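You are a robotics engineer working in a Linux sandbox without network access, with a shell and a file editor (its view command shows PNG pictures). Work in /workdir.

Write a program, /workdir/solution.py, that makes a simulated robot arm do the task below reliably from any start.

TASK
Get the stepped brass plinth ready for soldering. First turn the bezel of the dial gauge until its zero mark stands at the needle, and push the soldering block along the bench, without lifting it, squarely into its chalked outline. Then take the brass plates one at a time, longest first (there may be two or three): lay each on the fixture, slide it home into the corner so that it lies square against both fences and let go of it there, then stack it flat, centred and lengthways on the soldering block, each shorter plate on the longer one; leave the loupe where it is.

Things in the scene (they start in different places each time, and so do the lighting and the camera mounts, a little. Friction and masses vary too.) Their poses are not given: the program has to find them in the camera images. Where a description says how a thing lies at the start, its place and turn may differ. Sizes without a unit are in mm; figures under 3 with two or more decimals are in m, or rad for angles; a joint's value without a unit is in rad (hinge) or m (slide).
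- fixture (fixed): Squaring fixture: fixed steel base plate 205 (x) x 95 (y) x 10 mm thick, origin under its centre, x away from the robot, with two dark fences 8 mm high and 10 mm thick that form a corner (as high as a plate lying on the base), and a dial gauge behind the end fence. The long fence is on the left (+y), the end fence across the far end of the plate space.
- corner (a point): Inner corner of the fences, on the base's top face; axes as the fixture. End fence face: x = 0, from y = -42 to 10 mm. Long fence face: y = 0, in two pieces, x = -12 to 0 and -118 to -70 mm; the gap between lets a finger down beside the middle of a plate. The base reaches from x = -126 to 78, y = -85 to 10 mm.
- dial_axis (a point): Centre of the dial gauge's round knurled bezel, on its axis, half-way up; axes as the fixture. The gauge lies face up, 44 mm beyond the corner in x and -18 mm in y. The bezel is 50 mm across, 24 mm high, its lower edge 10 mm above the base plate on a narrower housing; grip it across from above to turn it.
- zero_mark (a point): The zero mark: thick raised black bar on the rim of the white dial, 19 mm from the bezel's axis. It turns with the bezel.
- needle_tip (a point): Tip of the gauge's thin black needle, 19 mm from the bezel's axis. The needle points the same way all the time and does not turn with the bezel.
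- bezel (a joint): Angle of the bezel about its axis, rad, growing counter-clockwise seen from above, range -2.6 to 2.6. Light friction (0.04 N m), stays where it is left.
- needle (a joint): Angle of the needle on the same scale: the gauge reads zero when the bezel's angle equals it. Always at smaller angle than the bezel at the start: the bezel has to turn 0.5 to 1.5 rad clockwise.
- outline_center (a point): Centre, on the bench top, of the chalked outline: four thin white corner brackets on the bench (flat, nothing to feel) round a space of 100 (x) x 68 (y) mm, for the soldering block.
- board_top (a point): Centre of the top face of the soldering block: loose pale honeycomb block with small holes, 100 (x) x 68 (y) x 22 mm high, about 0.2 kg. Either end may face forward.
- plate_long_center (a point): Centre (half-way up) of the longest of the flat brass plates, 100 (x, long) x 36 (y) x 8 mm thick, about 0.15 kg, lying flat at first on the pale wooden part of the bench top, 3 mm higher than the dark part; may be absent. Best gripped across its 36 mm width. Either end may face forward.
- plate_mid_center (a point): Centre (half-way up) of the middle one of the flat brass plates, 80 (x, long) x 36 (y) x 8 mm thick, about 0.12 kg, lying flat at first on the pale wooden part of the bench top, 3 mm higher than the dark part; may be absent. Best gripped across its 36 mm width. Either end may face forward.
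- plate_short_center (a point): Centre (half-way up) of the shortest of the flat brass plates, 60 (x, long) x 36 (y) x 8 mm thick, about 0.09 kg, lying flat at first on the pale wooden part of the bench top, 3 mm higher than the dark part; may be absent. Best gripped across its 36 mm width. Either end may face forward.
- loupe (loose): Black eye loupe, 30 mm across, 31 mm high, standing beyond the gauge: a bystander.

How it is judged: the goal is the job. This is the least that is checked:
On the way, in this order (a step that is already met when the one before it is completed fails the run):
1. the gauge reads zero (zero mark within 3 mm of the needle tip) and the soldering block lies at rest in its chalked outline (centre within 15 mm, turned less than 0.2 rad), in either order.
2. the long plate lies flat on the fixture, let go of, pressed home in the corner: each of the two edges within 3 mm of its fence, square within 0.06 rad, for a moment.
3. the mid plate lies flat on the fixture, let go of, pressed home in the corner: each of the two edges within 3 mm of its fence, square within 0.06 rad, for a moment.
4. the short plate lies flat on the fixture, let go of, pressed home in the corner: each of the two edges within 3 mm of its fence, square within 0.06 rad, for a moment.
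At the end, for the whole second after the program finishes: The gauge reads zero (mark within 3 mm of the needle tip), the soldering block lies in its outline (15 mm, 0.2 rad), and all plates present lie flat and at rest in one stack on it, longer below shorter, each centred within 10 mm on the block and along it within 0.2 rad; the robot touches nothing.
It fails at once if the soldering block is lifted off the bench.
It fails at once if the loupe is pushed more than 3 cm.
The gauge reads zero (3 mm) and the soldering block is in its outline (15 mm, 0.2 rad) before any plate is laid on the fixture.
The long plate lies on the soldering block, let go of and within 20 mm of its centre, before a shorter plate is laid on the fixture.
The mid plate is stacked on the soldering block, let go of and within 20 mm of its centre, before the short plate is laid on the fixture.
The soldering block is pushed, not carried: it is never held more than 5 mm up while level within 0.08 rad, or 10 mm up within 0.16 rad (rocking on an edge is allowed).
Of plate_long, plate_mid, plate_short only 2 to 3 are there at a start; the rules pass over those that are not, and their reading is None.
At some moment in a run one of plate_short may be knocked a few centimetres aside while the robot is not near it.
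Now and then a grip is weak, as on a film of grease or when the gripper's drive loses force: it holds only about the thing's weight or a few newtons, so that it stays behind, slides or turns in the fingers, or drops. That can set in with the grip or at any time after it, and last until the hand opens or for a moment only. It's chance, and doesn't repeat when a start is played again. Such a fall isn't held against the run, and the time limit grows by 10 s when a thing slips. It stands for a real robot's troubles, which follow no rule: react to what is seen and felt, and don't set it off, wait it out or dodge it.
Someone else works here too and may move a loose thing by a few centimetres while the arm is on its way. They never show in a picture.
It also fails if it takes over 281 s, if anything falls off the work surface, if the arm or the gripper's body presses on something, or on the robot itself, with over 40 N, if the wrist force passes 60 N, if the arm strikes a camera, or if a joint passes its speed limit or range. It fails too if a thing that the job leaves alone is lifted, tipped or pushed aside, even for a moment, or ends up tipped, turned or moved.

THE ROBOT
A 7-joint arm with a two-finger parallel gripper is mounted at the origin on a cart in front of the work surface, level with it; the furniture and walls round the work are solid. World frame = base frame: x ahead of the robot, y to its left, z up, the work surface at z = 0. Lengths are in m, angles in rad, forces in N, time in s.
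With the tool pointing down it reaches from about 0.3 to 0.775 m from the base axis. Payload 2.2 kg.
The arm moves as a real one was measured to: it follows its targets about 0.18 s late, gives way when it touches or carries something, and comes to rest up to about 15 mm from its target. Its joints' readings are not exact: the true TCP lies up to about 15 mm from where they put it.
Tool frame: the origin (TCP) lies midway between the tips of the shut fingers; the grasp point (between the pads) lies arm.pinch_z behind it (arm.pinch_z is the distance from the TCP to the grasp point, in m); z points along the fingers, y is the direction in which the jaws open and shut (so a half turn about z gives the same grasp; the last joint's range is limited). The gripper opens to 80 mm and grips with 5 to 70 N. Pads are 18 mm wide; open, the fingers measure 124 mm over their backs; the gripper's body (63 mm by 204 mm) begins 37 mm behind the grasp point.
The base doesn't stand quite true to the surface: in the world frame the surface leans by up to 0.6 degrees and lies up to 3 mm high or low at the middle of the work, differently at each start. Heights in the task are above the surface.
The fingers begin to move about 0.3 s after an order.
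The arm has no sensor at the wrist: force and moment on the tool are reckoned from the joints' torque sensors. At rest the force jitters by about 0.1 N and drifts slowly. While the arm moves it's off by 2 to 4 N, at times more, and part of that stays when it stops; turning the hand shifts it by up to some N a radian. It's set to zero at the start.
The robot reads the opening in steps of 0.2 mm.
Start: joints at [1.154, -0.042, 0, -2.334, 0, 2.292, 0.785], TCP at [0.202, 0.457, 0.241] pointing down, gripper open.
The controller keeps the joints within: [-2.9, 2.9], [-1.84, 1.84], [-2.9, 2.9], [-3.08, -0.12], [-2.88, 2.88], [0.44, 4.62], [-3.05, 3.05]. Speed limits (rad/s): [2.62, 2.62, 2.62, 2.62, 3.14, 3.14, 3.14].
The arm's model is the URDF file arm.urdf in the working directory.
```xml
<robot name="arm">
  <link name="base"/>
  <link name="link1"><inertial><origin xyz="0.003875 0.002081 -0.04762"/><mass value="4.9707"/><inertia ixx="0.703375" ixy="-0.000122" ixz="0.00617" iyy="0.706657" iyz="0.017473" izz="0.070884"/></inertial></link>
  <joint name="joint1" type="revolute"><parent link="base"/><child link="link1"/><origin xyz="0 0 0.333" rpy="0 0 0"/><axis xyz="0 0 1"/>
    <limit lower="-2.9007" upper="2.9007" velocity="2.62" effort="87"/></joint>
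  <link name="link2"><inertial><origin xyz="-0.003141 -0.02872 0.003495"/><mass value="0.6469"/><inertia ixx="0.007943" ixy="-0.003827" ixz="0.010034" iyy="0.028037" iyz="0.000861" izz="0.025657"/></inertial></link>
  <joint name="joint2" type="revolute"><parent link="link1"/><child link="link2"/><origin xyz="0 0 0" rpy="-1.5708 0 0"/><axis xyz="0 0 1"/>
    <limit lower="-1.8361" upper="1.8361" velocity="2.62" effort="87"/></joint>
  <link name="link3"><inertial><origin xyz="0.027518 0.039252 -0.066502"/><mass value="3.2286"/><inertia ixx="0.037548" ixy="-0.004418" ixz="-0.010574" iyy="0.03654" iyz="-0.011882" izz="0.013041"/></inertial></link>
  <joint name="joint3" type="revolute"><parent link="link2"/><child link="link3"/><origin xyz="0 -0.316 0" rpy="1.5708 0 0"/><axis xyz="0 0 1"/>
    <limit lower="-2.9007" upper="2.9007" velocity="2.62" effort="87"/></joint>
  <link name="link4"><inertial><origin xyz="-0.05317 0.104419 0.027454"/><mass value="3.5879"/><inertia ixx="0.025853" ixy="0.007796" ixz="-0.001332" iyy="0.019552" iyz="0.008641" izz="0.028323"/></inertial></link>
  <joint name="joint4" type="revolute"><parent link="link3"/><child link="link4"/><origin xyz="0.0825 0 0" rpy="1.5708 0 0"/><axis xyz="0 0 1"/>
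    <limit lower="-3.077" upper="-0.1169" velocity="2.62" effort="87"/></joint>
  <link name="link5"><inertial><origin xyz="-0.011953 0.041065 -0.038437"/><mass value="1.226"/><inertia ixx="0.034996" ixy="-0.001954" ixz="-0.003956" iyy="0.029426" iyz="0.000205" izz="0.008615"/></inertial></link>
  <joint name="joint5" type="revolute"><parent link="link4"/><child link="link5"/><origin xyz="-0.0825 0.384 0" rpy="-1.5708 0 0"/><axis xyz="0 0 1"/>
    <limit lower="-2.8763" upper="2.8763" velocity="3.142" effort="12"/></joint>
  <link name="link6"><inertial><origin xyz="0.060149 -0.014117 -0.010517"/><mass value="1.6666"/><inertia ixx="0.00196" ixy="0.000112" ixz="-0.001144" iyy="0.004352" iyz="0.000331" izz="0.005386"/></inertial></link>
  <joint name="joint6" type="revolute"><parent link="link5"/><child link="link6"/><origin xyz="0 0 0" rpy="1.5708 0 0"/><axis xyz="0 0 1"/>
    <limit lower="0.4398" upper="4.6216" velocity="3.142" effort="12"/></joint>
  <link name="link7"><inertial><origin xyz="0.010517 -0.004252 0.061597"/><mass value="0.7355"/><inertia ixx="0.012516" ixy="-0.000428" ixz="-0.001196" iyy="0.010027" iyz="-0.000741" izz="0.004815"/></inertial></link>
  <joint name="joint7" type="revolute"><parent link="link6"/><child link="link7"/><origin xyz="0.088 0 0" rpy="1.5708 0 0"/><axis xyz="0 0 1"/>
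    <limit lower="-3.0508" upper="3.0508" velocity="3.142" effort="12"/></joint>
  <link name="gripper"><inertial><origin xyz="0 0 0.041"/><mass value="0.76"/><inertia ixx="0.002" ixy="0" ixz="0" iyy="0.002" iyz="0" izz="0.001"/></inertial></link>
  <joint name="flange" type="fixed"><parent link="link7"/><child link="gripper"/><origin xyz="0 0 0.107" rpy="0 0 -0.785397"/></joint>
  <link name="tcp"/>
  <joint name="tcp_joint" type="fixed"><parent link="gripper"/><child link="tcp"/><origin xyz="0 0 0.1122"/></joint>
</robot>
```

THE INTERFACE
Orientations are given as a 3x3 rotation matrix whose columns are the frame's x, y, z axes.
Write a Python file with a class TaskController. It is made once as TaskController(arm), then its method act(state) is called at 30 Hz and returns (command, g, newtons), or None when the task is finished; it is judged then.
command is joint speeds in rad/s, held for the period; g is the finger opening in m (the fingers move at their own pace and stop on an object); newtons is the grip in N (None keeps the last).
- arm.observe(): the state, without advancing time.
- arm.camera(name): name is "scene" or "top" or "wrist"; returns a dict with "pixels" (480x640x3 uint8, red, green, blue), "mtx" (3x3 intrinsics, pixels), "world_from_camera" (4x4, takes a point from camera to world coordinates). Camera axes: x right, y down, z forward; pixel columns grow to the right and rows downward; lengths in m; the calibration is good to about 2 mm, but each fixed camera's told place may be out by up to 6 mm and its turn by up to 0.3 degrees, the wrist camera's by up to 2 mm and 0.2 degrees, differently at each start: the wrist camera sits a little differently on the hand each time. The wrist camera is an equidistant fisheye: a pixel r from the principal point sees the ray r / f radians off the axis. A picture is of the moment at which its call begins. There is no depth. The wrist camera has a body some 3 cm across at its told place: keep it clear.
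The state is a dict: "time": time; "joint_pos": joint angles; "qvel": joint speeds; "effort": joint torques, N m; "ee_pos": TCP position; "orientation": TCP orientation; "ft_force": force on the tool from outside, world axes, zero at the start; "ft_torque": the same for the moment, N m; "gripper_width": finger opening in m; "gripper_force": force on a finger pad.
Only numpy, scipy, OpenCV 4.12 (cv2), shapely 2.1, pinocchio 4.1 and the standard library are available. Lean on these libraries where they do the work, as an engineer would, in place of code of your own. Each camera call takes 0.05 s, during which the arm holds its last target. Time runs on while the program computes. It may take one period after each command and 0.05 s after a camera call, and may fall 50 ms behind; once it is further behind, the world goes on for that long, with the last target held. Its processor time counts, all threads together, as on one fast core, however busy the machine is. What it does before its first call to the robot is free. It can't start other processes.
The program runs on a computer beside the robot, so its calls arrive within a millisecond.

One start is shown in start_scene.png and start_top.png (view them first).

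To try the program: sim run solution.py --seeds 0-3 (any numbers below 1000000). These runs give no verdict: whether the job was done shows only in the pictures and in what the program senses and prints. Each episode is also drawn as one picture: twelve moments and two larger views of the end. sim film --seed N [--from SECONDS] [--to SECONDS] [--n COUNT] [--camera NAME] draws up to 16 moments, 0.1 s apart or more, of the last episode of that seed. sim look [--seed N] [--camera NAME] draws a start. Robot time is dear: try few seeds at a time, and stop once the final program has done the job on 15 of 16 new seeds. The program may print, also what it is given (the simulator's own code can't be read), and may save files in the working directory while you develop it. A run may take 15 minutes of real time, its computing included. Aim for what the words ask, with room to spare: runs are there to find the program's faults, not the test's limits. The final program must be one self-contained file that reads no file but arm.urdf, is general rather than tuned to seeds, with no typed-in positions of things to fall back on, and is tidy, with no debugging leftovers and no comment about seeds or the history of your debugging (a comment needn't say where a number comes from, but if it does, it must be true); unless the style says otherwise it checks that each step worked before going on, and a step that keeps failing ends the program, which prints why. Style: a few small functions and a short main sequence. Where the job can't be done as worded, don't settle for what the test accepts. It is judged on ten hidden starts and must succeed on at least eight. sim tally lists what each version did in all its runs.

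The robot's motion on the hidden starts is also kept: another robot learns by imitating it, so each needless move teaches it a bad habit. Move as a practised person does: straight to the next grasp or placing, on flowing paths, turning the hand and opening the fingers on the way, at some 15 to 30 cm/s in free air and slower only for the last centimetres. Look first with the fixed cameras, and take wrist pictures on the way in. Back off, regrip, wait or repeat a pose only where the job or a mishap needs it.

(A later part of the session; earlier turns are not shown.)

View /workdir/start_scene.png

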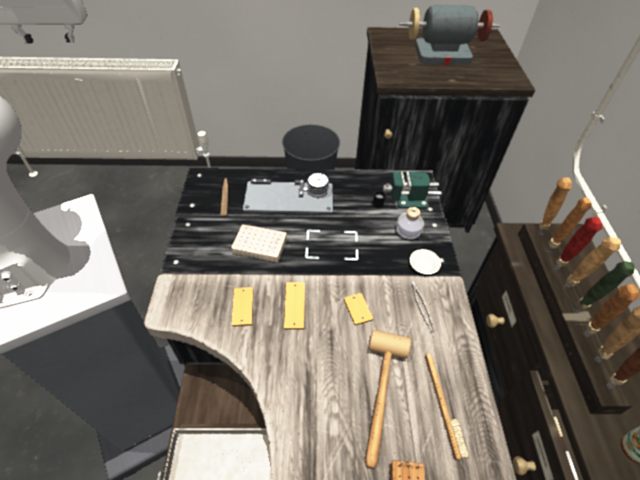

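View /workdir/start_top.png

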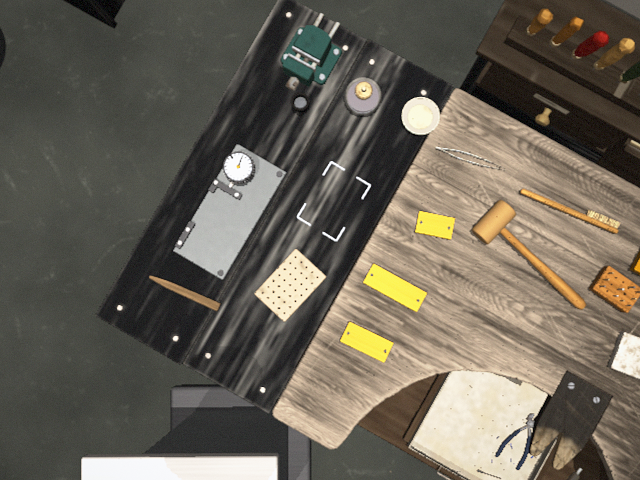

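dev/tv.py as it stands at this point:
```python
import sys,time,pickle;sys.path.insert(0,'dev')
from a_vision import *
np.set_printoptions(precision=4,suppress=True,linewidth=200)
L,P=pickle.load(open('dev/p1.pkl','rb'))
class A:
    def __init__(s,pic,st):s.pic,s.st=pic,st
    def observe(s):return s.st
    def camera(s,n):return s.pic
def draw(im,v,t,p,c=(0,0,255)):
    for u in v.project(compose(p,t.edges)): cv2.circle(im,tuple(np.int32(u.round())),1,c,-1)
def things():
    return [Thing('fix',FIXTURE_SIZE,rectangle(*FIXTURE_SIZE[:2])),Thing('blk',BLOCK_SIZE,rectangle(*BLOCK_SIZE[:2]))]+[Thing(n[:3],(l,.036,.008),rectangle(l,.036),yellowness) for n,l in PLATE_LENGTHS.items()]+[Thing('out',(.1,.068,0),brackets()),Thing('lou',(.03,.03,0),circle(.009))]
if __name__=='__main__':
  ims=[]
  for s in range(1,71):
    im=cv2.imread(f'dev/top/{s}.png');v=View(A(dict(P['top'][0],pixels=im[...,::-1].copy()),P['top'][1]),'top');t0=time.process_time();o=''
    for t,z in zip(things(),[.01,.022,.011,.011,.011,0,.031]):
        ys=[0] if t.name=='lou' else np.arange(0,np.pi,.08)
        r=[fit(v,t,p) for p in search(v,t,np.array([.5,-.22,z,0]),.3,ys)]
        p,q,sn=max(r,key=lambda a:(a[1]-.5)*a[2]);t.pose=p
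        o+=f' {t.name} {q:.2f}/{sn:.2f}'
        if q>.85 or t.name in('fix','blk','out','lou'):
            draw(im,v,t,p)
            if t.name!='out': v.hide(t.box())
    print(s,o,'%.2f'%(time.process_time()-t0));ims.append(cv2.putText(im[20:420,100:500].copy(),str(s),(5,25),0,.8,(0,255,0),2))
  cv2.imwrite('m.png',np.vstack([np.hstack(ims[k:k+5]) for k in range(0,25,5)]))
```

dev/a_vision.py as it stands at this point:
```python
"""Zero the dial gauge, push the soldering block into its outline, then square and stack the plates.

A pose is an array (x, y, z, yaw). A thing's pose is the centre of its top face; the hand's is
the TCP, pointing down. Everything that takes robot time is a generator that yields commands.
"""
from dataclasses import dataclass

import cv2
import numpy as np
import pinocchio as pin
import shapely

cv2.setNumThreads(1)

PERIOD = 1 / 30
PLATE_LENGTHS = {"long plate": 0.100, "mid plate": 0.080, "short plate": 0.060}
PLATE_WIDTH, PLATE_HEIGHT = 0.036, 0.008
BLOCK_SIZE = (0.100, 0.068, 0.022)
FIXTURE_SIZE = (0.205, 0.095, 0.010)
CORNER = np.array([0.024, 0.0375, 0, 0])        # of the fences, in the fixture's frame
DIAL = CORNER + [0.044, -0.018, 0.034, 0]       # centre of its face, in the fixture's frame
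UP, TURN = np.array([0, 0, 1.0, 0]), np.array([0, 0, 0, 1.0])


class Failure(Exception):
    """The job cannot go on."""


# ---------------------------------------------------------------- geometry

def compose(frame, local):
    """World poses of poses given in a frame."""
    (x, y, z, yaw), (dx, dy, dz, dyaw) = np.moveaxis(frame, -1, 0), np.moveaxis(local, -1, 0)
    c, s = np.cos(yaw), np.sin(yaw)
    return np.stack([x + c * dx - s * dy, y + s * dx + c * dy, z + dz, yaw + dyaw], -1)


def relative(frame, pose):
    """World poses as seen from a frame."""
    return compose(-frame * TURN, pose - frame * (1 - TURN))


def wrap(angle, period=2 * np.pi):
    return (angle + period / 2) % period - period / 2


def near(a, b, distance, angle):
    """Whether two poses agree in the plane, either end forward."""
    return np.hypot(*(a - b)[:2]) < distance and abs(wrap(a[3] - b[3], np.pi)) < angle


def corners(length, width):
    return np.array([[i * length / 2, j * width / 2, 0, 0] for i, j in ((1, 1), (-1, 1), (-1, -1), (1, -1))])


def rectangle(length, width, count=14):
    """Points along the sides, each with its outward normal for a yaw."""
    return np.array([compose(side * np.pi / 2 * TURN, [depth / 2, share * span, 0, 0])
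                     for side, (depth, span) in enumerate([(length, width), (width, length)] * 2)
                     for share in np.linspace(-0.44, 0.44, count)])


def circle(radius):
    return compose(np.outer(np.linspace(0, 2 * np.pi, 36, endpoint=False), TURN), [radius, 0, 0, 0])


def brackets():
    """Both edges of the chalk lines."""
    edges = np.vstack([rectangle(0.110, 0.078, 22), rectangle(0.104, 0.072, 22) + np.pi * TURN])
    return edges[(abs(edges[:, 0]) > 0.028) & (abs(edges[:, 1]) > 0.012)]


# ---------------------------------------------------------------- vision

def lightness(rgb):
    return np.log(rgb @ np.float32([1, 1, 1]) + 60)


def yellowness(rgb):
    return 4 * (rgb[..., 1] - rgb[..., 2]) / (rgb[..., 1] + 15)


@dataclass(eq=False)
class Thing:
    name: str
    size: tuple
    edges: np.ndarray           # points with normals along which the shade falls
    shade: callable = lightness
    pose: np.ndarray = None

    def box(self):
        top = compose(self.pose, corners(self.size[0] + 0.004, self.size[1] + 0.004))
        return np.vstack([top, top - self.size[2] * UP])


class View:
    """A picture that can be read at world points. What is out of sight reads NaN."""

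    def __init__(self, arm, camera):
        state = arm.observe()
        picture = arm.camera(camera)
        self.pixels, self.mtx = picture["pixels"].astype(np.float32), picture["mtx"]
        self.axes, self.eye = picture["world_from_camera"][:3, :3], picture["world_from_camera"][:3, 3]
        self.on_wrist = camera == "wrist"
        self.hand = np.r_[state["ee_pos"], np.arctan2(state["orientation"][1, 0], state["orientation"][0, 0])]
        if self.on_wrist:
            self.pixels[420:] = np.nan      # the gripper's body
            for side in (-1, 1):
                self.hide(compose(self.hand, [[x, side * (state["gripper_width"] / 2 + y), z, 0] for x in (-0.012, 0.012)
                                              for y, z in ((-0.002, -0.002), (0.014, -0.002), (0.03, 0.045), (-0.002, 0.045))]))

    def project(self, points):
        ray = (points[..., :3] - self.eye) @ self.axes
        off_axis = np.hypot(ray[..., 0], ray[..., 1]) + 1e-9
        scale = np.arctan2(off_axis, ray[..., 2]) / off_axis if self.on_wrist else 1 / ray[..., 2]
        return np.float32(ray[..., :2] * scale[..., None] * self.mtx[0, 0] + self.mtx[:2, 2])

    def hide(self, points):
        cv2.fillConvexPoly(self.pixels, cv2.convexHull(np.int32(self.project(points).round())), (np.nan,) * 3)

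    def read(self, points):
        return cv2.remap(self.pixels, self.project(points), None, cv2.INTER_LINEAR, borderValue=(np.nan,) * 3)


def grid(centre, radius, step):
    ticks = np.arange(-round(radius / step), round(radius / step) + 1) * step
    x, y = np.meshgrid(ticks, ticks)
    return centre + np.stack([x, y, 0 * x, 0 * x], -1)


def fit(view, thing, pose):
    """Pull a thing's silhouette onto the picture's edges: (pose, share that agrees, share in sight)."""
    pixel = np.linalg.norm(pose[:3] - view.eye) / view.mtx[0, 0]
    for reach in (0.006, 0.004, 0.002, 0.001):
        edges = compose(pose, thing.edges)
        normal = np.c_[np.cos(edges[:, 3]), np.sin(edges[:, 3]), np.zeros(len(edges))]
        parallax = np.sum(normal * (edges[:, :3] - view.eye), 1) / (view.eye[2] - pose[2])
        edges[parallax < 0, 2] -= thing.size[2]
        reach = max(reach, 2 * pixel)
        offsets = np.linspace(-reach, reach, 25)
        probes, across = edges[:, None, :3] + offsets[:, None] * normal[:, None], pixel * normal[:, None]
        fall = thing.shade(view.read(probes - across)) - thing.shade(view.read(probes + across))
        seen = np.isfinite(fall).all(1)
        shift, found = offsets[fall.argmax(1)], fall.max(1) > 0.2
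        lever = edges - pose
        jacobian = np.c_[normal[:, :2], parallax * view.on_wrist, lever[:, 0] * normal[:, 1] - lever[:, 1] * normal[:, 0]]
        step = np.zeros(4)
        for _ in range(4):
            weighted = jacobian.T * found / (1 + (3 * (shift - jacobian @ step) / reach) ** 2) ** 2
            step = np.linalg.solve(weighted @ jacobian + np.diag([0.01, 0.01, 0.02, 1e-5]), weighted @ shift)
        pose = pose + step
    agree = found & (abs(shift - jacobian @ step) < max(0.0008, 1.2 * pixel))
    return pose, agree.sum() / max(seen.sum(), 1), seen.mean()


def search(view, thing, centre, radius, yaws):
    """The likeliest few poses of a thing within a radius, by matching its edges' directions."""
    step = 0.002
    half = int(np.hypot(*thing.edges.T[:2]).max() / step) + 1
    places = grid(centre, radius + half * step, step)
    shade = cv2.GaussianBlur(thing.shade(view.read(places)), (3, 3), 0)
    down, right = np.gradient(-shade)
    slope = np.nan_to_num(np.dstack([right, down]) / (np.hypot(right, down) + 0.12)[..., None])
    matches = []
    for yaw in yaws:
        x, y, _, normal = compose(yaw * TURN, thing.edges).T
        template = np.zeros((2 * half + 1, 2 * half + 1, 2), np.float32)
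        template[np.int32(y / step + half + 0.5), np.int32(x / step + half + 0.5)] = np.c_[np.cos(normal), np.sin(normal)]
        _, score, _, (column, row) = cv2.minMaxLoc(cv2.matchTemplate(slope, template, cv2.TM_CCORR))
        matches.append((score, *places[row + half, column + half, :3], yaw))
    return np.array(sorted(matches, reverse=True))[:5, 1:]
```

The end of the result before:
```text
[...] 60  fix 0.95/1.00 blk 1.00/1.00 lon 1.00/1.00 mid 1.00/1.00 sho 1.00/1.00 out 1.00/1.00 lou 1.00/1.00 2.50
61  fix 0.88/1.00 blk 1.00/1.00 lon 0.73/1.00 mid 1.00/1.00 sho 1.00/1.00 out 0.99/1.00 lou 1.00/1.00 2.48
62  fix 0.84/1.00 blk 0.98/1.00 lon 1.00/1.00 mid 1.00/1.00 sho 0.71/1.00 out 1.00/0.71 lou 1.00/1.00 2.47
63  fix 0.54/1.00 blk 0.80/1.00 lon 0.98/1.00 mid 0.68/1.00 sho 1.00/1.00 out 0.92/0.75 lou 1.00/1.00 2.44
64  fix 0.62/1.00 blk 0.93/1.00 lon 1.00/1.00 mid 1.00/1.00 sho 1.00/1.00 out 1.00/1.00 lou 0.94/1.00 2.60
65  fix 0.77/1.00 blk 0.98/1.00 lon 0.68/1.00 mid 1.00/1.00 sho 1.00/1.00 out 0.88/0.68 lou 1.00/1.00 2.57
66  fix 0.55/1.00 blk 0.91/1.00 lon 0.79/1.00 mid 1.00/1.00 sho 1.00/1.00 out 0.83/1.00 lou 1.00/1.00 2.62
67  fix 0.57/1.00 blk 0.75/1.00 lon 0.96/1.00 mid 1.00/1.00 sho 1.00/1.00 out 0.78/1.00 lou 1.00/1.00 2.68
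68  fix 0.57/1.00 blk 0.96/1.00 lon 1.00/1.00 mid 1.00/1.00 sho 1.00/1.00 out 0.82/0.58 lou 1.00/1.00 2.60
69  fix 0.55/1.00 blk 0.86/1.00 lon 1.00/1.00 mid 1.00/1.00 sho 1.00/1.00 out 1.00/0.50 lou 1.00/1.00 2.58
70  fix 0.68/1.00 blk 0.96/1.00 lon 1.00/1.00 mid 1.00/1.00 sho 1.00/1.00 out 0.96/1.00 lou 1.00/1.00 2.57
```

```bash
cd /workdir && sed -i 's/    step = 0.002$/    step = max(0.002, radius \/ 90)/' dev/a_vision.py && cat > dev/tw.py <<'E'
from tv import *
v=View(A(*P['top']),'top');T=things()
for t,z in zip(T,[.01,.022,.011,.011,.011,0,.031]):
    r=[fit(v,t,p) for p in search(v,t,np.array([.5,-.22,z,0]),.2 if t.name=='out' else .3,np.arange(-1.6,1.6,.1))]
    t.pose,q,sn=max(r,key=lambda a:(a[1]-.5)*a[2]);print(t.name,t.pose,q,sn)
ims=[]
for k in list(P)[1:10]:
    if k[-1]=='2':continue
    v=View(A(*P[k]),'wrist');im=P[k][0]['pixels'][...,::-1].copy();im[np.isnan(v.pixels[...,0])]//=2
    for t in T:
        t0=time.process_time()
        r=[fit(v,t,p) for p in search(v,t,t.pose+[0,0,.007,0],.03,t.pose[3]+np.array([-.05,0,.05]))]
        p,q,sn=max(r,key=lambda a:(a[1]-.5)*a[2])
        if sn>.25: print(k,t.name,(p-t.pose)*1e3,'%.2f %.2f %.3f'%(q,sn,time.process_time()-t0));draw(im,v,t,p)
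    ims.append(im)
cv2.imwrite('m.png',np.vstack([np.hstack(ims[0:3]),np.hstack(ims[4:7])]))
# focal lengths of the look pictures
F={}
for s in range(1,71):
    im=cv2.imread(f'dev/top/{s}.png')[...,::-1].copy();sc=[]
    t=T[0];v=View(A(dict(P['top'][0],pixels=im),P['top'][1]),'top');c=max([fit(v,t,p) for p in search(v,t,np.array([.5,-.15,.01,0]),.18,np.arange(-1,0,.05))],key=lambda a:a[1])[0]
    ks=np.arange(.95,1.05,.004);K0=v.mtx.copy();mid=v.eye-v.axes[:,2]*v.eye[2]/v.axes[2,2]
    for k in ks:
        v.mtx=K0.copy();v.mtx[0,0]*=k;p=c.copy();p[:2]=mid[:2]+(p[:2]-mid[:2])/k;sc.append(fit(v,t,p)[1])
    sc=np.array(sc);F[s]=ks[sc>sc.max()-.05].mean()
print(np.array(list(F.values())));pickle.dump(F,open('dev/F.pkl','wb'))
E
OMP_NUM_THREADS=1 python3 dev/tw.py
```

View /workdir/m.png

```text
fix [ 0.5574 -0.0507  0.01   -0.3903] 1.0 1.0
blk [ 0.4459 -0.168   0.022  -0.3514] 1.0 1.0
lon [ 0.4209 -0.3588  0.011   0.9813] 1.0 1.0
mid [ 0.333  -0.3011  0.011   0.8958] 1.0 1.0
sho [ 0.5197 -0.3913  0.011   1.2035] 1.0 1.0
out [ 0.5621 -0.2494  0.     -0.6477] 0.9895833333333334 1.0
lou [ 0.7204 -0.1975  0.031   0.9   ] 1.0 1.0
dial_hi fix [ 11.964  -14.5113   4.6438   8.478 ] 0.89 1.00 0.012
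dial_hi blk [  9.7371 -16.4654   4.3363   3.9286] 0.52 0.38 0.008
dial_hi lon [ 18.7224 -10.482    8.7449   7.485 ] 0.53 0.71 0.008
dial_hi sho [-26.  22.   7. -50.] 0.00 0.41 0.007
dial_hi out [ 15.7943 -13.0651  11.7397   2.4255] 0.65 0.95 0.010
dial_hi lou [-9.4707 -8.8454  8.5687 50.    ] 0.22 1.00 0.005
dial_lo fix [ 10.3419 -12.8048   5.9821  11.9685] 0.75 0.57 0.012
dial_lo out [ 16.5679 -11.153   12.8994  14.3993] 0.63 0.54 0.010
dial_lo lou [-10.065    4.2284  12.3424  -0.    ] 0.35 0.72 0.006
fix fix [ 13.4228 -10.2263   5.8366  11.9795] 0.82 0.59 0.011
fix blk [  9.7275 -13.9978   3.2635   2.934 ] 0.56 0.70 0.009
blk_hi fix [10.6626 -9.9431  8.3452 16.6499] 0.90 0.36 0.013
blk_hi blk [ 11.3273 -10.5767   5.5932  16.5189] 1.00 0.71 0.009
blk_hi lon [ 14.5686 -15.1974   6.8924  14.5167] 1.00 0.29 0.009
blk_hi mid [ 12.345  -14.3109   7.1625  11.3097] 1.00 1.00 0.008
blk_hi out [-26.6588  28.5321   6.0676 -36.2122] 0.17 0.30 0.011
blk_lo blk [11.2527 -8.2218  5.5144 18.4583] 1.00 0.62 0.009
blk_lo mid [ 11.8949 -12.5028   6.3925   5.3271] 1.00 0.41 0.009
pl_hi lon [  6.6796 -18.4784   8.0993  12.1656] 1.00 0.88 0.008
pl_hi mid [  1.3632 -18.8924  -0.2735  -2.241 ] 0.98 0.75 0.008
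pl_hi sho [  7.9261 -17.8666   7.5803  18.9672] 1.00 1.00 0.008
pl_lo lon [  6.7222 -16.8134   6.5353  10.2707] 1.00 0.57 0.009
pl_lo mid [  0.2177 -16.8529   0.6423  -0.5443] 1.00 0.50 0.008
pl_lo sho [  8.3177 -15.5253   8.4728  11.3327] 0.93 1.00 0.008
pl_lo out [-16. -26.   7.  50.] 0.00 0.27 0.011
[0.998 0.978 0.98  0.994 0.972 0.972 1.004 0.982 0.972 0.974 0.998 0.97  0.99  0.994 0.99  0.974 1.    0.968 0.97  0.988 0.97  0.972 0.98  0.986 0.978 0.976 0.972 0.996 0.982 0.976 0.978 0.982 0.98
 0.986 0.986 0.98  0.982 0.992 0.978 0.984 0.984 0.976 0.98  0.986 0.986 0.986 0.996 0.974 0.982 0.978 0.992 0.984 0.98  0.97  0.99  0.976 0.976 0.982 0.98  0.99  0.988 0.986 0.972 0.98  0.986 0.972
 0.97  0.972 0.972 0.982]
```

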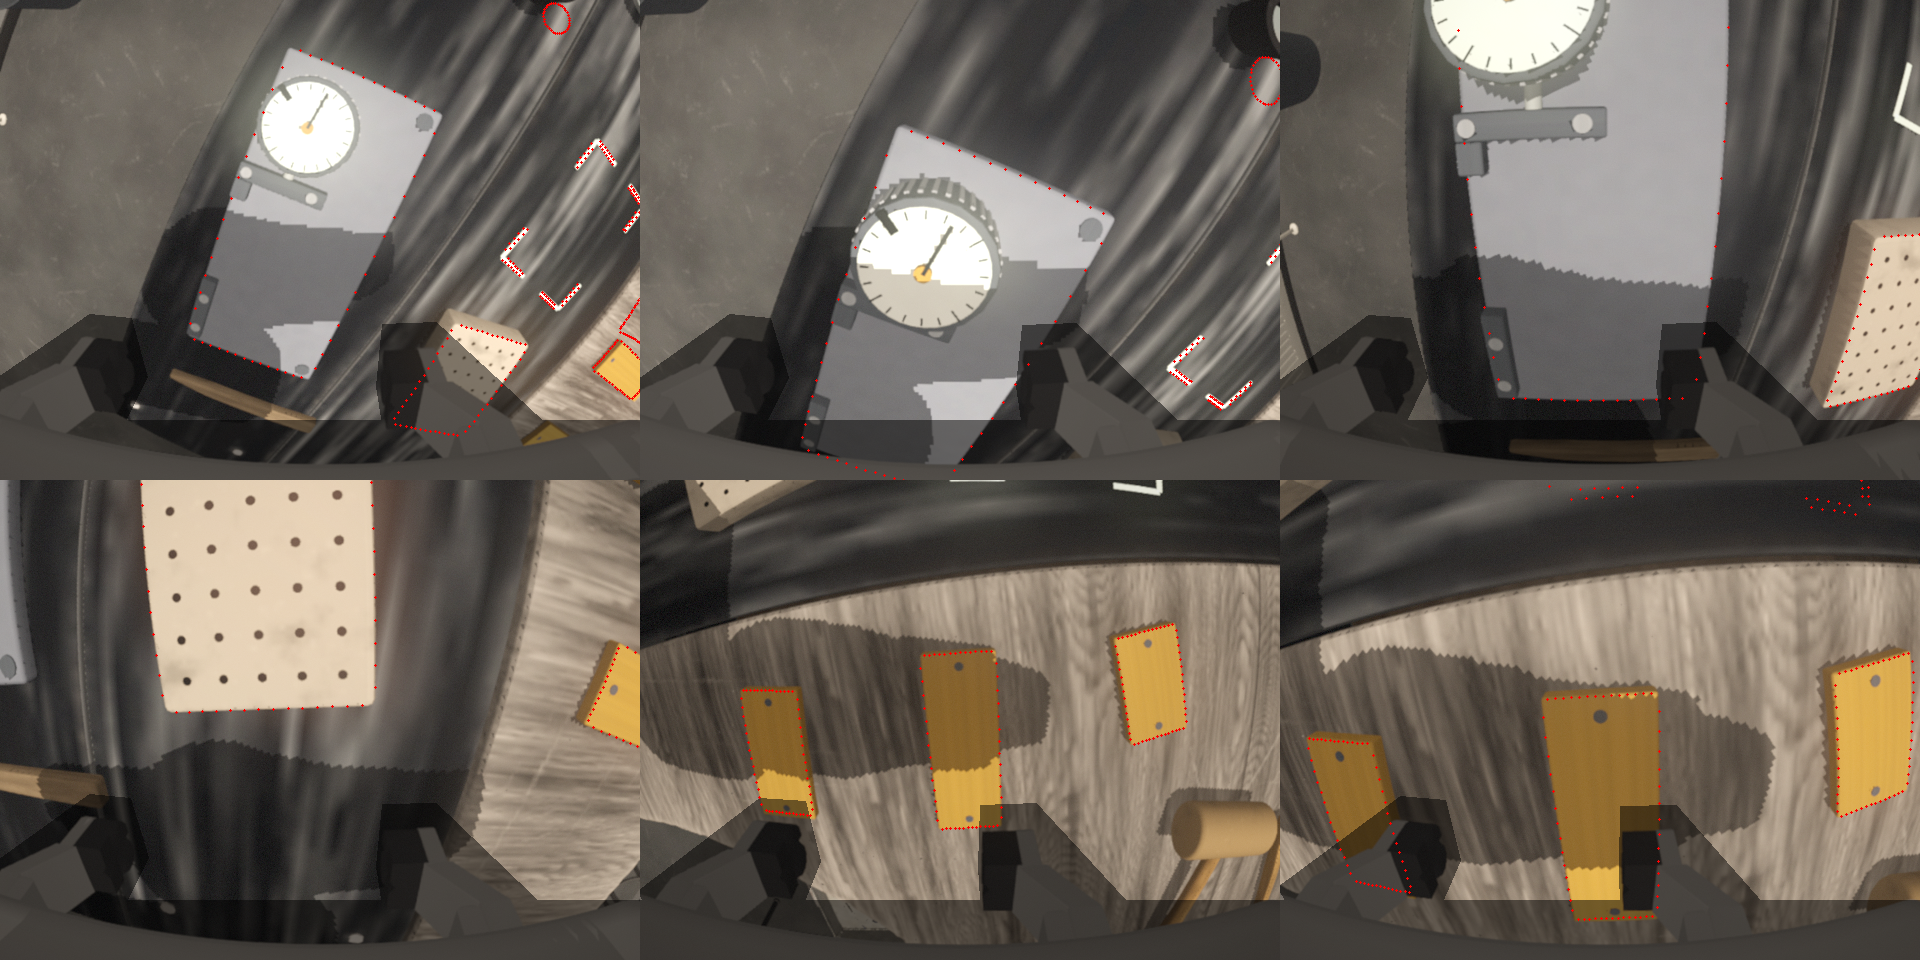

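```bash
cd /workdir && python3 - <<'E'
s=open('dev/a_vision.py').read()
a=s.index('def fit(');b=s.index('def search(')
s=s[:a]+'''def fit(view, thing, pose):
    """Pull a thing's silhouette onto the picture's edges. Only wrist views tell height and slope."""
    pixel = np.linalg.norm(pose[:3] - view.eye) / view.mtx[0, 0]
    prior, change = np.diag([0.002, 0.002, 0.01, 1e-5, 2e-4, 2e-4]), np.zeros(6)
    for reach in np.maximum([0.005, 0.004, 0.002, 0.001], 2 * pixel):
        edges = compose(pose + change[:4], thing.edges)
        lever = (edges - pose - change[:4])[:, :2]
        normal = np.c_[np.cos(edges[:, 3]), np.sin(edges[:, 3]), np.zeros(len(edges))]
        parallax = np.sum(normal * (edges[:, :3] - view.eye), 1) / (view.eye[2] - edges[:, 2])
        edges[:, 2] += lever @ change[4:] - thing.size[2] * (parallax < 0)
        offsets = np.linspace(-reach, reach, 25)
        probes, across = edges[:, None, :3] + offsets[:, None] * normal[:, None], pixel * normal[:, None]
        fall = thing.shade(view.read(probes - across)) - thing.shade(view.read(probes + across))
        seen, found, shift = np.isfinite(fall).all(1), fall.max(1) > 0.2, offsets[fall.argmax(1)]
        rise = parallax[:, None] * view.on_wrist
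        jacobian = np.c_[normal[:, :2], rise, lever[:, 0] * normal[:, 1] - lever[:, 1] * normal[:, 0], rise * lever]
        step = np.zeros(6)
        for _ in range(4):
            weighted = jacobian.T * found / (1 + (2 * (shift - jacobian @ step) / reach) ** 2) ** 2
            step = np.linalg.solve(weighted @ jacobian + prior, weighted @ shift - prior @ change)
        change += step
    agree = found & (abs(shift - jacobian @ step) < max(0.0008, 1.2 * pixel))
    fit.dbg=(change[4:],shift - jacobian @ step,agree)
    return pose + change[:4], agree.sum() / max(seen.sum(), 1), seen.mean()


'''+s[b:]
open('dev/a_vision.py','w').write(s)
E
cat > dev/tc.py <<'E'
from tv import *
import a_vision
from scipy.optimize import least_squares
m=pin.buildModelFromUrdf('arm.urdf');d=m.createData();f=m.getFrameId('tcp')
def fk(q): pin.framesForwardKinematics(m,d,q);return d.oMf[f].homogeneous.copy()
def view(k,dq):
    pic,st=P[k];q=st['joint_pos'];return View(A(dict(pic,world_from_camera=fk(q+dq)@np.linalg.inv(fk(q))@pic['world_from_camera']),st),'wrist')
v=View(A(*P['top']),'top');T=things()[:6]
for t,z in zip(T,[.01,.022,.011,.011,.011,0,.031]):
    r=[fit(v,t,p) for p in search(v,t,np.array([.5,-.22,z,0]),.2 if t.name=='out' else .3,np.arange(-1.6,1.6,.1))]
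    t.pose,q,sn=max(r,key=lambda a:(a[1]-.5)*a[2])
T.append(Thing('dia',(.05,.05,0),circle(.0225),pose=compose(T[0].pose,DIAL)))
def loc(v,t):
    r=[fit(v,t,p) for p in search(v,t,t.pose+[0.01,-.01,.007,0],.02,t.pose[3]+np.array([-.05,0,.05]))]
    return fit(v,t,max(r,key=lambda a:(a[1]-.5)*a[2])[0])
dq=np.zeros(7)
for it in range(4):
    loc(view('dial_hi',dq),T[0]);sl=fit.dbg[0]
    J=pin.computeFrameJacobian(m,d,P['dial_hi'][1]['joint_pos'],f,pin.LOCAL_WORLD_ALIGNED)
    dq+=np.linalg.pinv(J)@[0,0,0,-sl[1],sl[0],0];print(sl,dq)
print(np.round(fit.dbg[1]*1e3,1).reshape(4,-1))
for k in list(P)[1:10]:
    if k[-1]=='2':continue
    v=view(k,dq)
    for t in T:
        p,q,sn=loc(v,t)
        if sn>.35 and q>.3: print(k,t.name,np.round((p-t.pose)*1e3,1),'%.2f %.2f'%(q,sn),fit.dbg[0],'%.2f'%(1e3*fit.dbg[1][fit.dbg[2]].mean()))
E
python3 dev/tc.py
```

```text
[ 0.0076 -0.0161] [-0.0099  0.0033  0.007   0.0079  0.0203 -0.0138 -0.0187]
[-0.0012 -0.0013] [-0.0108  0.0029  0.0077  0.007   0.0222 -0.0122 -0.0205]
[0.0007 0.0005] [-0.0104  0.0032  0.0074  0.0076  0.0214 -0.0132 -0.0197]
[-0.0009 -0.0011] [-0.0112  0.0029  0.008   0.0069  0.023  -0.012  -0.0212]
[[ 0.   0.1 -0.3  0.1 -0.2 -0.   0.1  0.1 -0.1  0.1 -0.1  0.   0.  -0.1]
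 [-0.1  0.  -1.2 -0.1 -0.3  1.2  0.2  0.2  0.1  0.1  0.3  1.1  1.2  1.3]
 [ 0.3  0.  -0.2 -0.3 -0.4  0.2  0.   0.   0.   0.1 -0.   0.1 -0.3 -0.1]
 [ 0.2  0.2  0.3  0.1 -0.   0.1 -0.  -0.1 -0.1 -0.1 -0.2 -0.1  0.2  0.2]]
dial_hi fix [ 11.2 -11.4   5.7  12.6] 0.91 1.00 [0.001 0.001] -0.00
dial_hi blk [  9.5 -13.4   3.5   5.9] 0.52 0.38 [0.0044 0.0144] -0.01
dial_hi lon [ 13.2 -15.2   4.3  10.3] 1.00 0.66 [0.0163 0.0082] -0.01
dial_hi out [14.7 -9.9  9.3 -1.4] 0.67 0.95 [-0.0225  0.0331] 0.26
dial_hi dia [ 10.6 -10.3   4.1   0. ] 1.00 1.00 [-0.0013 -0.0019] -0.00
dial_lo fix [  9.9 -11.7   5.3  11.5] 0.72 0.57 [0.0014 0.0038] -0.00
dial_lo out [19.1 -6.3 12.7 -0.6] 0.64 0.52 [0.0043 0.0136] 0.22
dial_lo dia [  8.7 -10.8   4.8   0. ] 1.00 1.00 [0.0059 0.0027] 0.00
fix fix [ 16.9 -11.1   6.8   2.4] 0.78 0.57 [-0.0215  0.0244] 0.02
fix blk [ 11.1 -11.9   3.7   9.9] 0.62 0.70 [0.0166 0.0031] -0.01
fix dia [ 12.6  -8.3   5.  -50. ] 1.00 0.47 [-0.    -0.002] -0.00
blk_hi blk [ 10.8 -10.4   5.2  14.9] 1.00 0.71 [ 0.0132 -0.0064] -0.00
blk_hi mid [ 12.2 -13.1   6.3   9.4] 1.00 1.00 [0.0119 0.0115] 0.00
blk_lo blk [10.6 -9.8  4.7 12.3] 1.00 0.62 [0.0159 0.0001] 0.00
blk_lo mid [16.8 -6.6  5.4 17.4] 0.42 0.46 [-0.0019 -0.0024] -0.01
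pl_hi lon [  6.7 -17.5   6.7  10.8] 1.00 0.88 [ 0.0088 -0.0083] -0.00
pl_hi mid [  3.2 -18.    2.8  13. ] 1.00 0.73 [ 0.0066 -0.0278] -0.03
pl_hi sho [  8.6 -17.6   5.4   8.3] 1.00 1.00 [-0.0111 -0.0122] -0.00
pl_lo lon [  6.3 -17.2   6.1   8.6] 1.00 0.55 [-0.0006 -0.0012] -0.01
pl_lo mid [  1.5 -17.2   2.3  12.5] 1.00 0.50 [ 0.0004 -0.0107] -0.01
pl_lo sho [  8.6 -17.8   5.5   4.1] 1.00 1.00 [-0.009  -0.0152] -0.00
```

```bash
cd /workdir && cat >> dev/tc.py <<'E'
ims=[]
for k,i in(('dial_hi',5),('fix',1),('pl_lo',4),('fix',0),('pl_lo',2),('blk_hi',3)):
    v=view(k,dq);t=T[i];p,q,sn=loc(v,t);im=cv2.resize(P[k][0]['pixels'][...,::-1],None,fx=4,fy=4,interpolation=cv2.INTER_CUBIC)
    e=compose(p,t.edges);e[:,2]+=(e-p)[:,:2]@fit.dbg[0]
    for dz,c in((0,(0,0,255)),(t.size[2],(255,0,0))):
        for u in v.project(e-dz*UP): cv2.circle(im,tuple(np.int32(u*4+2)),2,c,-1)
    u=np.int32(v.project(p)*4) if i else np.array([1000,500]);u=np.clip(u,400,[2160,1520]);ims.append(cv2.resize(im[u[1]-400:u[1]+400,u[0]-400:u[0]+400],(660,660)))
cv2.imwrite('m.png',np.vstack([np.hstack(ims[:3]),np.hstack(ims[3:])]))
E
python3 dev/tc.py >/dev/null
```

View /workdir/m.png

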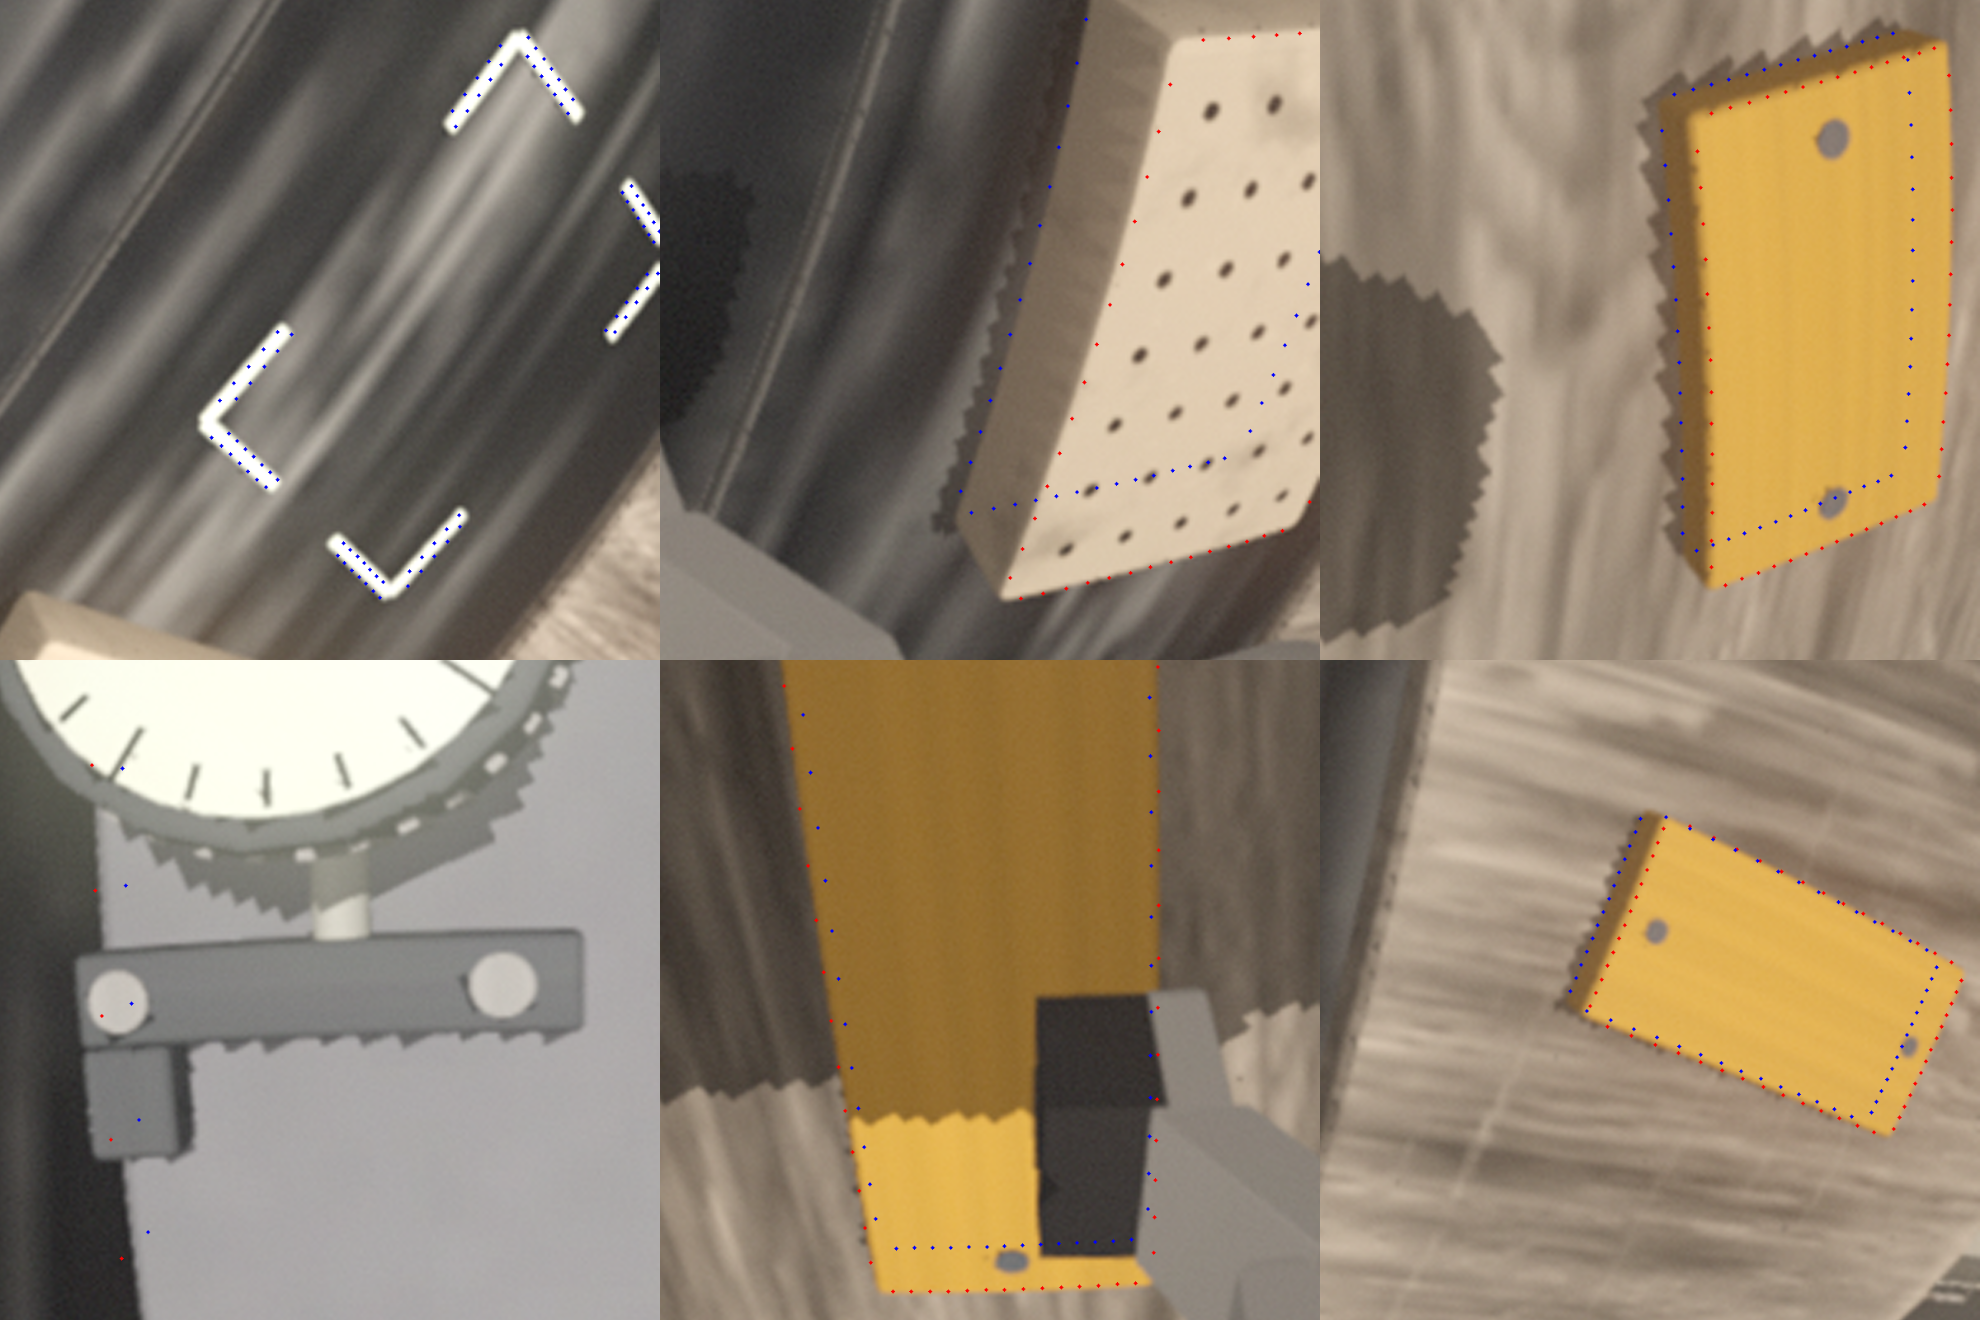

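```bash
cd /workdir && cat > dev/c_motion.py <<'E'


# ---------------------------------------------------------------- motion

def ease(share):
    share = np.clip(share, 0, 1)
    return share ** 3 * (10 - 15 * share + 6 * share ** 2)


class Hand:
    """Leads the TCP along a sum of smooth strokes, making up for the arm's lag and friction."""

    LAG = 0.09
    STIFFNESS = np.diag([40, 30, 50, 25, 35, 25, 10]), np.diag([400] * 3 + [15] * 3)    # joints, tool
    DAMPING = np.diag([4, 6, 5, 5, 3, 2, 1]), np.diag([37] * 3 + [2] * 3)
    FRICTION = np.array([0.6, 1.0, 0.6, 0.85, 0.6, 0.45, 0.42])

    def __init__(self, arm):
        self.arm, self.model = arm, pin.buildModelFromUrdf("arm.urdf")
        self.data, self.tcp = self.model.createData(), self.model.getFrameId("tcp")
        self.state = arm.observe()
        self.misreading, self.trim = np.zeros(7), np.zeros(7)
        self.target = self.state["joint_pos"].copy()
        self.past = [(self.time - k * PERIOD, self.target) for k in range(5, 0, -1)]
        self.goal, self.strokes = pose_of(self.frame(self.target)), []
        self.opening, self.grip, self.yielding = 0.08, 40, False

    @property
    def time(self):
        return self.state["time"]

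    @property
    def pose(self):
        pose = pose_of(self.frame(self.state["joint_pos"] + self.misreading))
        return np.r_[pose[:3], self.goal[3] + wrap(pose[3] - self.goal[3])]

    @property
    def reference(self):
        return self.goal - sum(delta * (1 - ease((self.time - start) / span)) for delta, start, span in self.strokes)

    @property
    def time_to_go(self):
        return max([start + span - self.time for _, start, span in self.strokes], default=0)

    def frame(self, joints):
        pin.framesForwardKinematics(self.model, self.data, joints)
        return self.data.oMf[self.tcp].homogeneous

    def jacobian(self, joints, frame="tcp"):
        return pin.computeFrameJacobian(self.model, self.data, joints, self.model.getFrameId(frame), pin.LOCAL_WORLD_ALIGNED)

    def solve(self, pose, joints):
        """Inverse kinematics, with the elbow kept upright."""
        axes = pin.rpy.rpyToMatrix(np.pi, 0, pose[3])
        for _ in range(3):
            now = self.frame(joints)
            error = np.r_[pose[:3] - now[:3, 3], pin.log3(axes @ now[:3, :3].T), -joints[2]]
            joints = joints + np.linalg.solve(np.vstack([self.jacobian(joints), np.eye(7)[2]]), error)
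        return joints

    def command(self):
        """This period's order: the joint target that makes the springy arm follow the reference."""
        self.past = self.past[1:] + [(self.time, self.solve(self.reference, self.past[-1][1]))]
        times, path = map(np.array, zip(*self.past))
        speeds = np.diff(path, axis=0) / np.diff(times)[:, None]
        acceleration = (speeds[-1] - speeds[-3]) / (times[-1] - times[-3])
        due = np.array([np.interp(self.time - self.LAG, times, joint) for joint in path.T])
        error = (due - self.misreading - self.state["joint_pos"]) * (not self.yielding)
        jacobian = self.jacobian(path[-1], "gripper")
        stiffness, damping = (joint + jacobian.T @ tool @ jacobian for joint, tool in (self.STIFFNESS, self.DAMPING))
        self.trim = np.clip(self.trim + G[0] * PERIOD * stiffness @ np.clip(error, -0.005, 0.005), -2.5, 2.5)
        torque = (pin.crba(self.model, self.data, path[-1]) @ acceleration + damping @ speeds[-1] + G[1] * stiffness @ error
                  + self.FRICTION * np.tanh(speeds[-1] / 0.01 + error / G[2]) + self.trim)
        wanted = path[-1] - self.misreading + np.linalg.solve(stiffness, torque)
        wanted = np.clip(wanted, self.model.lowerPositionLimit + 0.02, self.model.upperPositionLimit - 0.02)
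        speed = np.clip((wanted - self.target) / PERIOD, -0.9 * self.model.velocityLimit, 0.9 * self.model.velocityLimit)
        self.target = self.target + speed * PERIOD
        return speed, self.opening, self.grip

    def stroke(self, delta, span, delay=0.0):
        """Add a smooth displacement to whatever motion is under way."""
        self.strokes = [s for s in self.strokes if s[1] + s[2] > self.time] + [(delta, self.time + delay, span)]
        self.goal = self.goal + delta
E
cat > dev/tm.py <<'E'
import sys;sys.path.insert(0,'dev')
from a_vision import *
def pose_of(T): return np.r_[T[:3,3],np.arctan2(T[1,0],T[0,0])]
exec(open('dev/c_motion.py').read())
np.set_printoptions(precision=1,suppress=True,linewidth=200)
class Sim:
    def __init__(s,k):
        s.m=pin.buildModelFromUrdf('arm.urdf');s.d=s.m.createData();s.q=np.array([1.154,-.042,0,-2.334,0,2.292,.785]);s.v=np.zeros(7);s.t=0;s.tg=s.q.copy();s.h=[s.tg]*20
        s.F=k*np.array([.73,1.2,.7,1,.8,.57,.51]);s.b=np.array([-.43,-.83,0,.6,0,0,0]);s.f=np.zeros(7)
    def observe(s): return dict(time=s.t,joint_pos=s.q.copy())
    def step(s,u,n=10):
        dt=1/300
        J=pin.computeFrameJacobian(s.m,s.d,s.q,s.m.getFrameId('gripper'),pin.LOCAL_WORLD_ALIGNED);K,D=(a+J.T@b@J for a,b in(Hand.STIFFNESS,Hand.DAMPING))
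        Mi=np.linalg.inv(pin.crba(s.m,s.d,s.q)+np.diag([.05,.15,.1,.05,.08,.08,.045])+dt*D)
        for _ in range(n):
            s.tg=s.tg+u*dt;s.h=s.h[1:]+[s.tg];v=s.v+dt*Mi@(K@(s.h[0]-s.q)-D@s.v-s.b+s.f)
            for _ in range(3):
                for j in range(7):
                    f=min(max(s.f[j]-v[j]/Mi[j,j]/dt,-s.F[j]),s.F[j]);v=v+Mi[j]*dt*(f-s.f[j]);s.f[j]=f
            s.v=v;s.q=s.q+v*dt;s.t+=dt
for G in[(0,0,1e9),(3,.5,1e9),(3,.5,.01),(3,.5,.004),(2,.3,.004),(5,.8,.01),(5,.5,.004),(1.5,.5,.002)]:
  for k in(.7,1,1.3):
    s=Sim(k);h=Hand(s);E=[]
    for p,T in[([.58,-.06,.15,0],2.8),([.62,-.06,.04,.3],1),([.62,-.06,.04,-.8],1.2),([.4,-.15,.1,-.3],1.3),([.4,-.15,.01,-.3],.9),([.42,-.36,.08,1],1.4),([.425,-.365,.01,1],.8),([.425,-.36,.01,1],.4)]:
        h.stroke(np.array(p)-h.goal,T);e=[];n=int(T*30)
        i=0
        while h.time_to_go>-.8:
            s.step(h.command()[0]);i+=1
            if i==n//2: s.step(np.zeros(7),15)
            h.state=s.observe()
            if h.time_to_go<-.05:e.append(h.pose-h.goal)
        e=np.array(e)*1e3;d=np.linalg.norm(e[:,:3],axis=1);E.append([d[0],d[7],d[14:].max(),abs(e[7,3])])
    print(G,k,np.mean(E,0),np.max(E,0))
E
OMP_NUM_THREADS=1 python3 dev/tm.py
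```

```text
(0, 0, 1000000000.0) 0.7 [5.  4.4 4.4 9. ] [ 7.3  5.7  5.7 14.5]
(0, 0, 1000000000.0) 1 [4.1 4.  4.  5.9] [6.  5.7 5.7 9.2]
(0, 0, 1000000000.0) 1.3 [4.2 4.1 4.1 4.2] [ 6.   5.6  5.6 11.2]
(3, 0.5, 1000000000.0) 0.7 [2.6 2.4 1.8 5.7] [ 5.4  3.9  3.9 15.5]
(3, 0.5, 1000000000.0) 1 [2.9 2.9 2.8 5.2] [ 3.9  4.   3.8 13.4]
(3, 0.5, 1000000000.0) 1.3 [2.5 2.5 2.5 5.2] [4.5 4.7 4.8 8.9]
(3, 0.5, 0.01) 0.7 [2.3 1.  1.  2. ] [5.3 2.2 1.5 3.8]
(3, 0.5, 0.01) 1 [2.3 2.  1.4 3.4] [4.2 3.9 2.5 9.5]
(3, 0.5, 0.01) 1.3 [2.4 2.3 2.3 3.9] [4.3 4.3 4.1 6.7]
(3, 0.5, 0.004) 0.7 [2.3 1.6 0.9 1.8] [4.6 2.7 1.9 5.3]
(3, 0.5, 0.004) 1 [2.1 1.5 0.8 2.5] [4.5 3.1 1.3 7.8]
(3, 0.5, 0.004) 1.3 [2.  1.9 1.7 3.5] [4.1 3.3 3.1 5.8]
(2, 0.3, 0.004) 0.7 [2.4 1.3 1.1 1.8] [5.  2.4 1.8 6.3]
(2, 0.3, 0.004) 1 [2.1 1.6 1.1 2.7] [3.8 2.6 2.  7.3]
(2, 0.3, 0.004) 1.3 [2.6 2.3 2.3 3.5] [4.  3.7 3.4 6.3]
(5, 0.8, 0.01) 0.7 [2.1 1.6 1.4 1.9] [3.9 2.6 2.8 4.9]
(5, 0.8, 0.01) 1 [2.3 1.9 1.1 4.6] [ 3.8  3.7  2.4 10.6]
(5, 0.8, 0.01) 1.3 [2.4 2.4 1.4 4.1] [4.  4.  2.  7.5]
(5, 0.5, 0.004) 0.7 [2.4 2.2 1.  2.3] [5.2 3.6 2.5 5.3]
(5, 0.5, 0.004) 1 [2.2 1.7 0.9 4. ] [5.1 3.1 1.9 8.8]
(5, 0.5, 0.004) 1.3 [2.1 2.3 1.9 4.3] [ 4.7  4.8  3.7 15.5]
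(1.5, 0.5, 0.002) 0.7 [2.1 1.7 1.  1.4] [4.2 3.2 2.  3.2]
(1.5, 0.5, 0.002) 1 [1.7 1.3 0.8 2.1] [3.8 2.6 1.1 4.5]
(1.5, 0.5, 0.002) 1.3 [1.8 1.8 1.7 2.3] [2.8 2.4 2.3 4.9]
```

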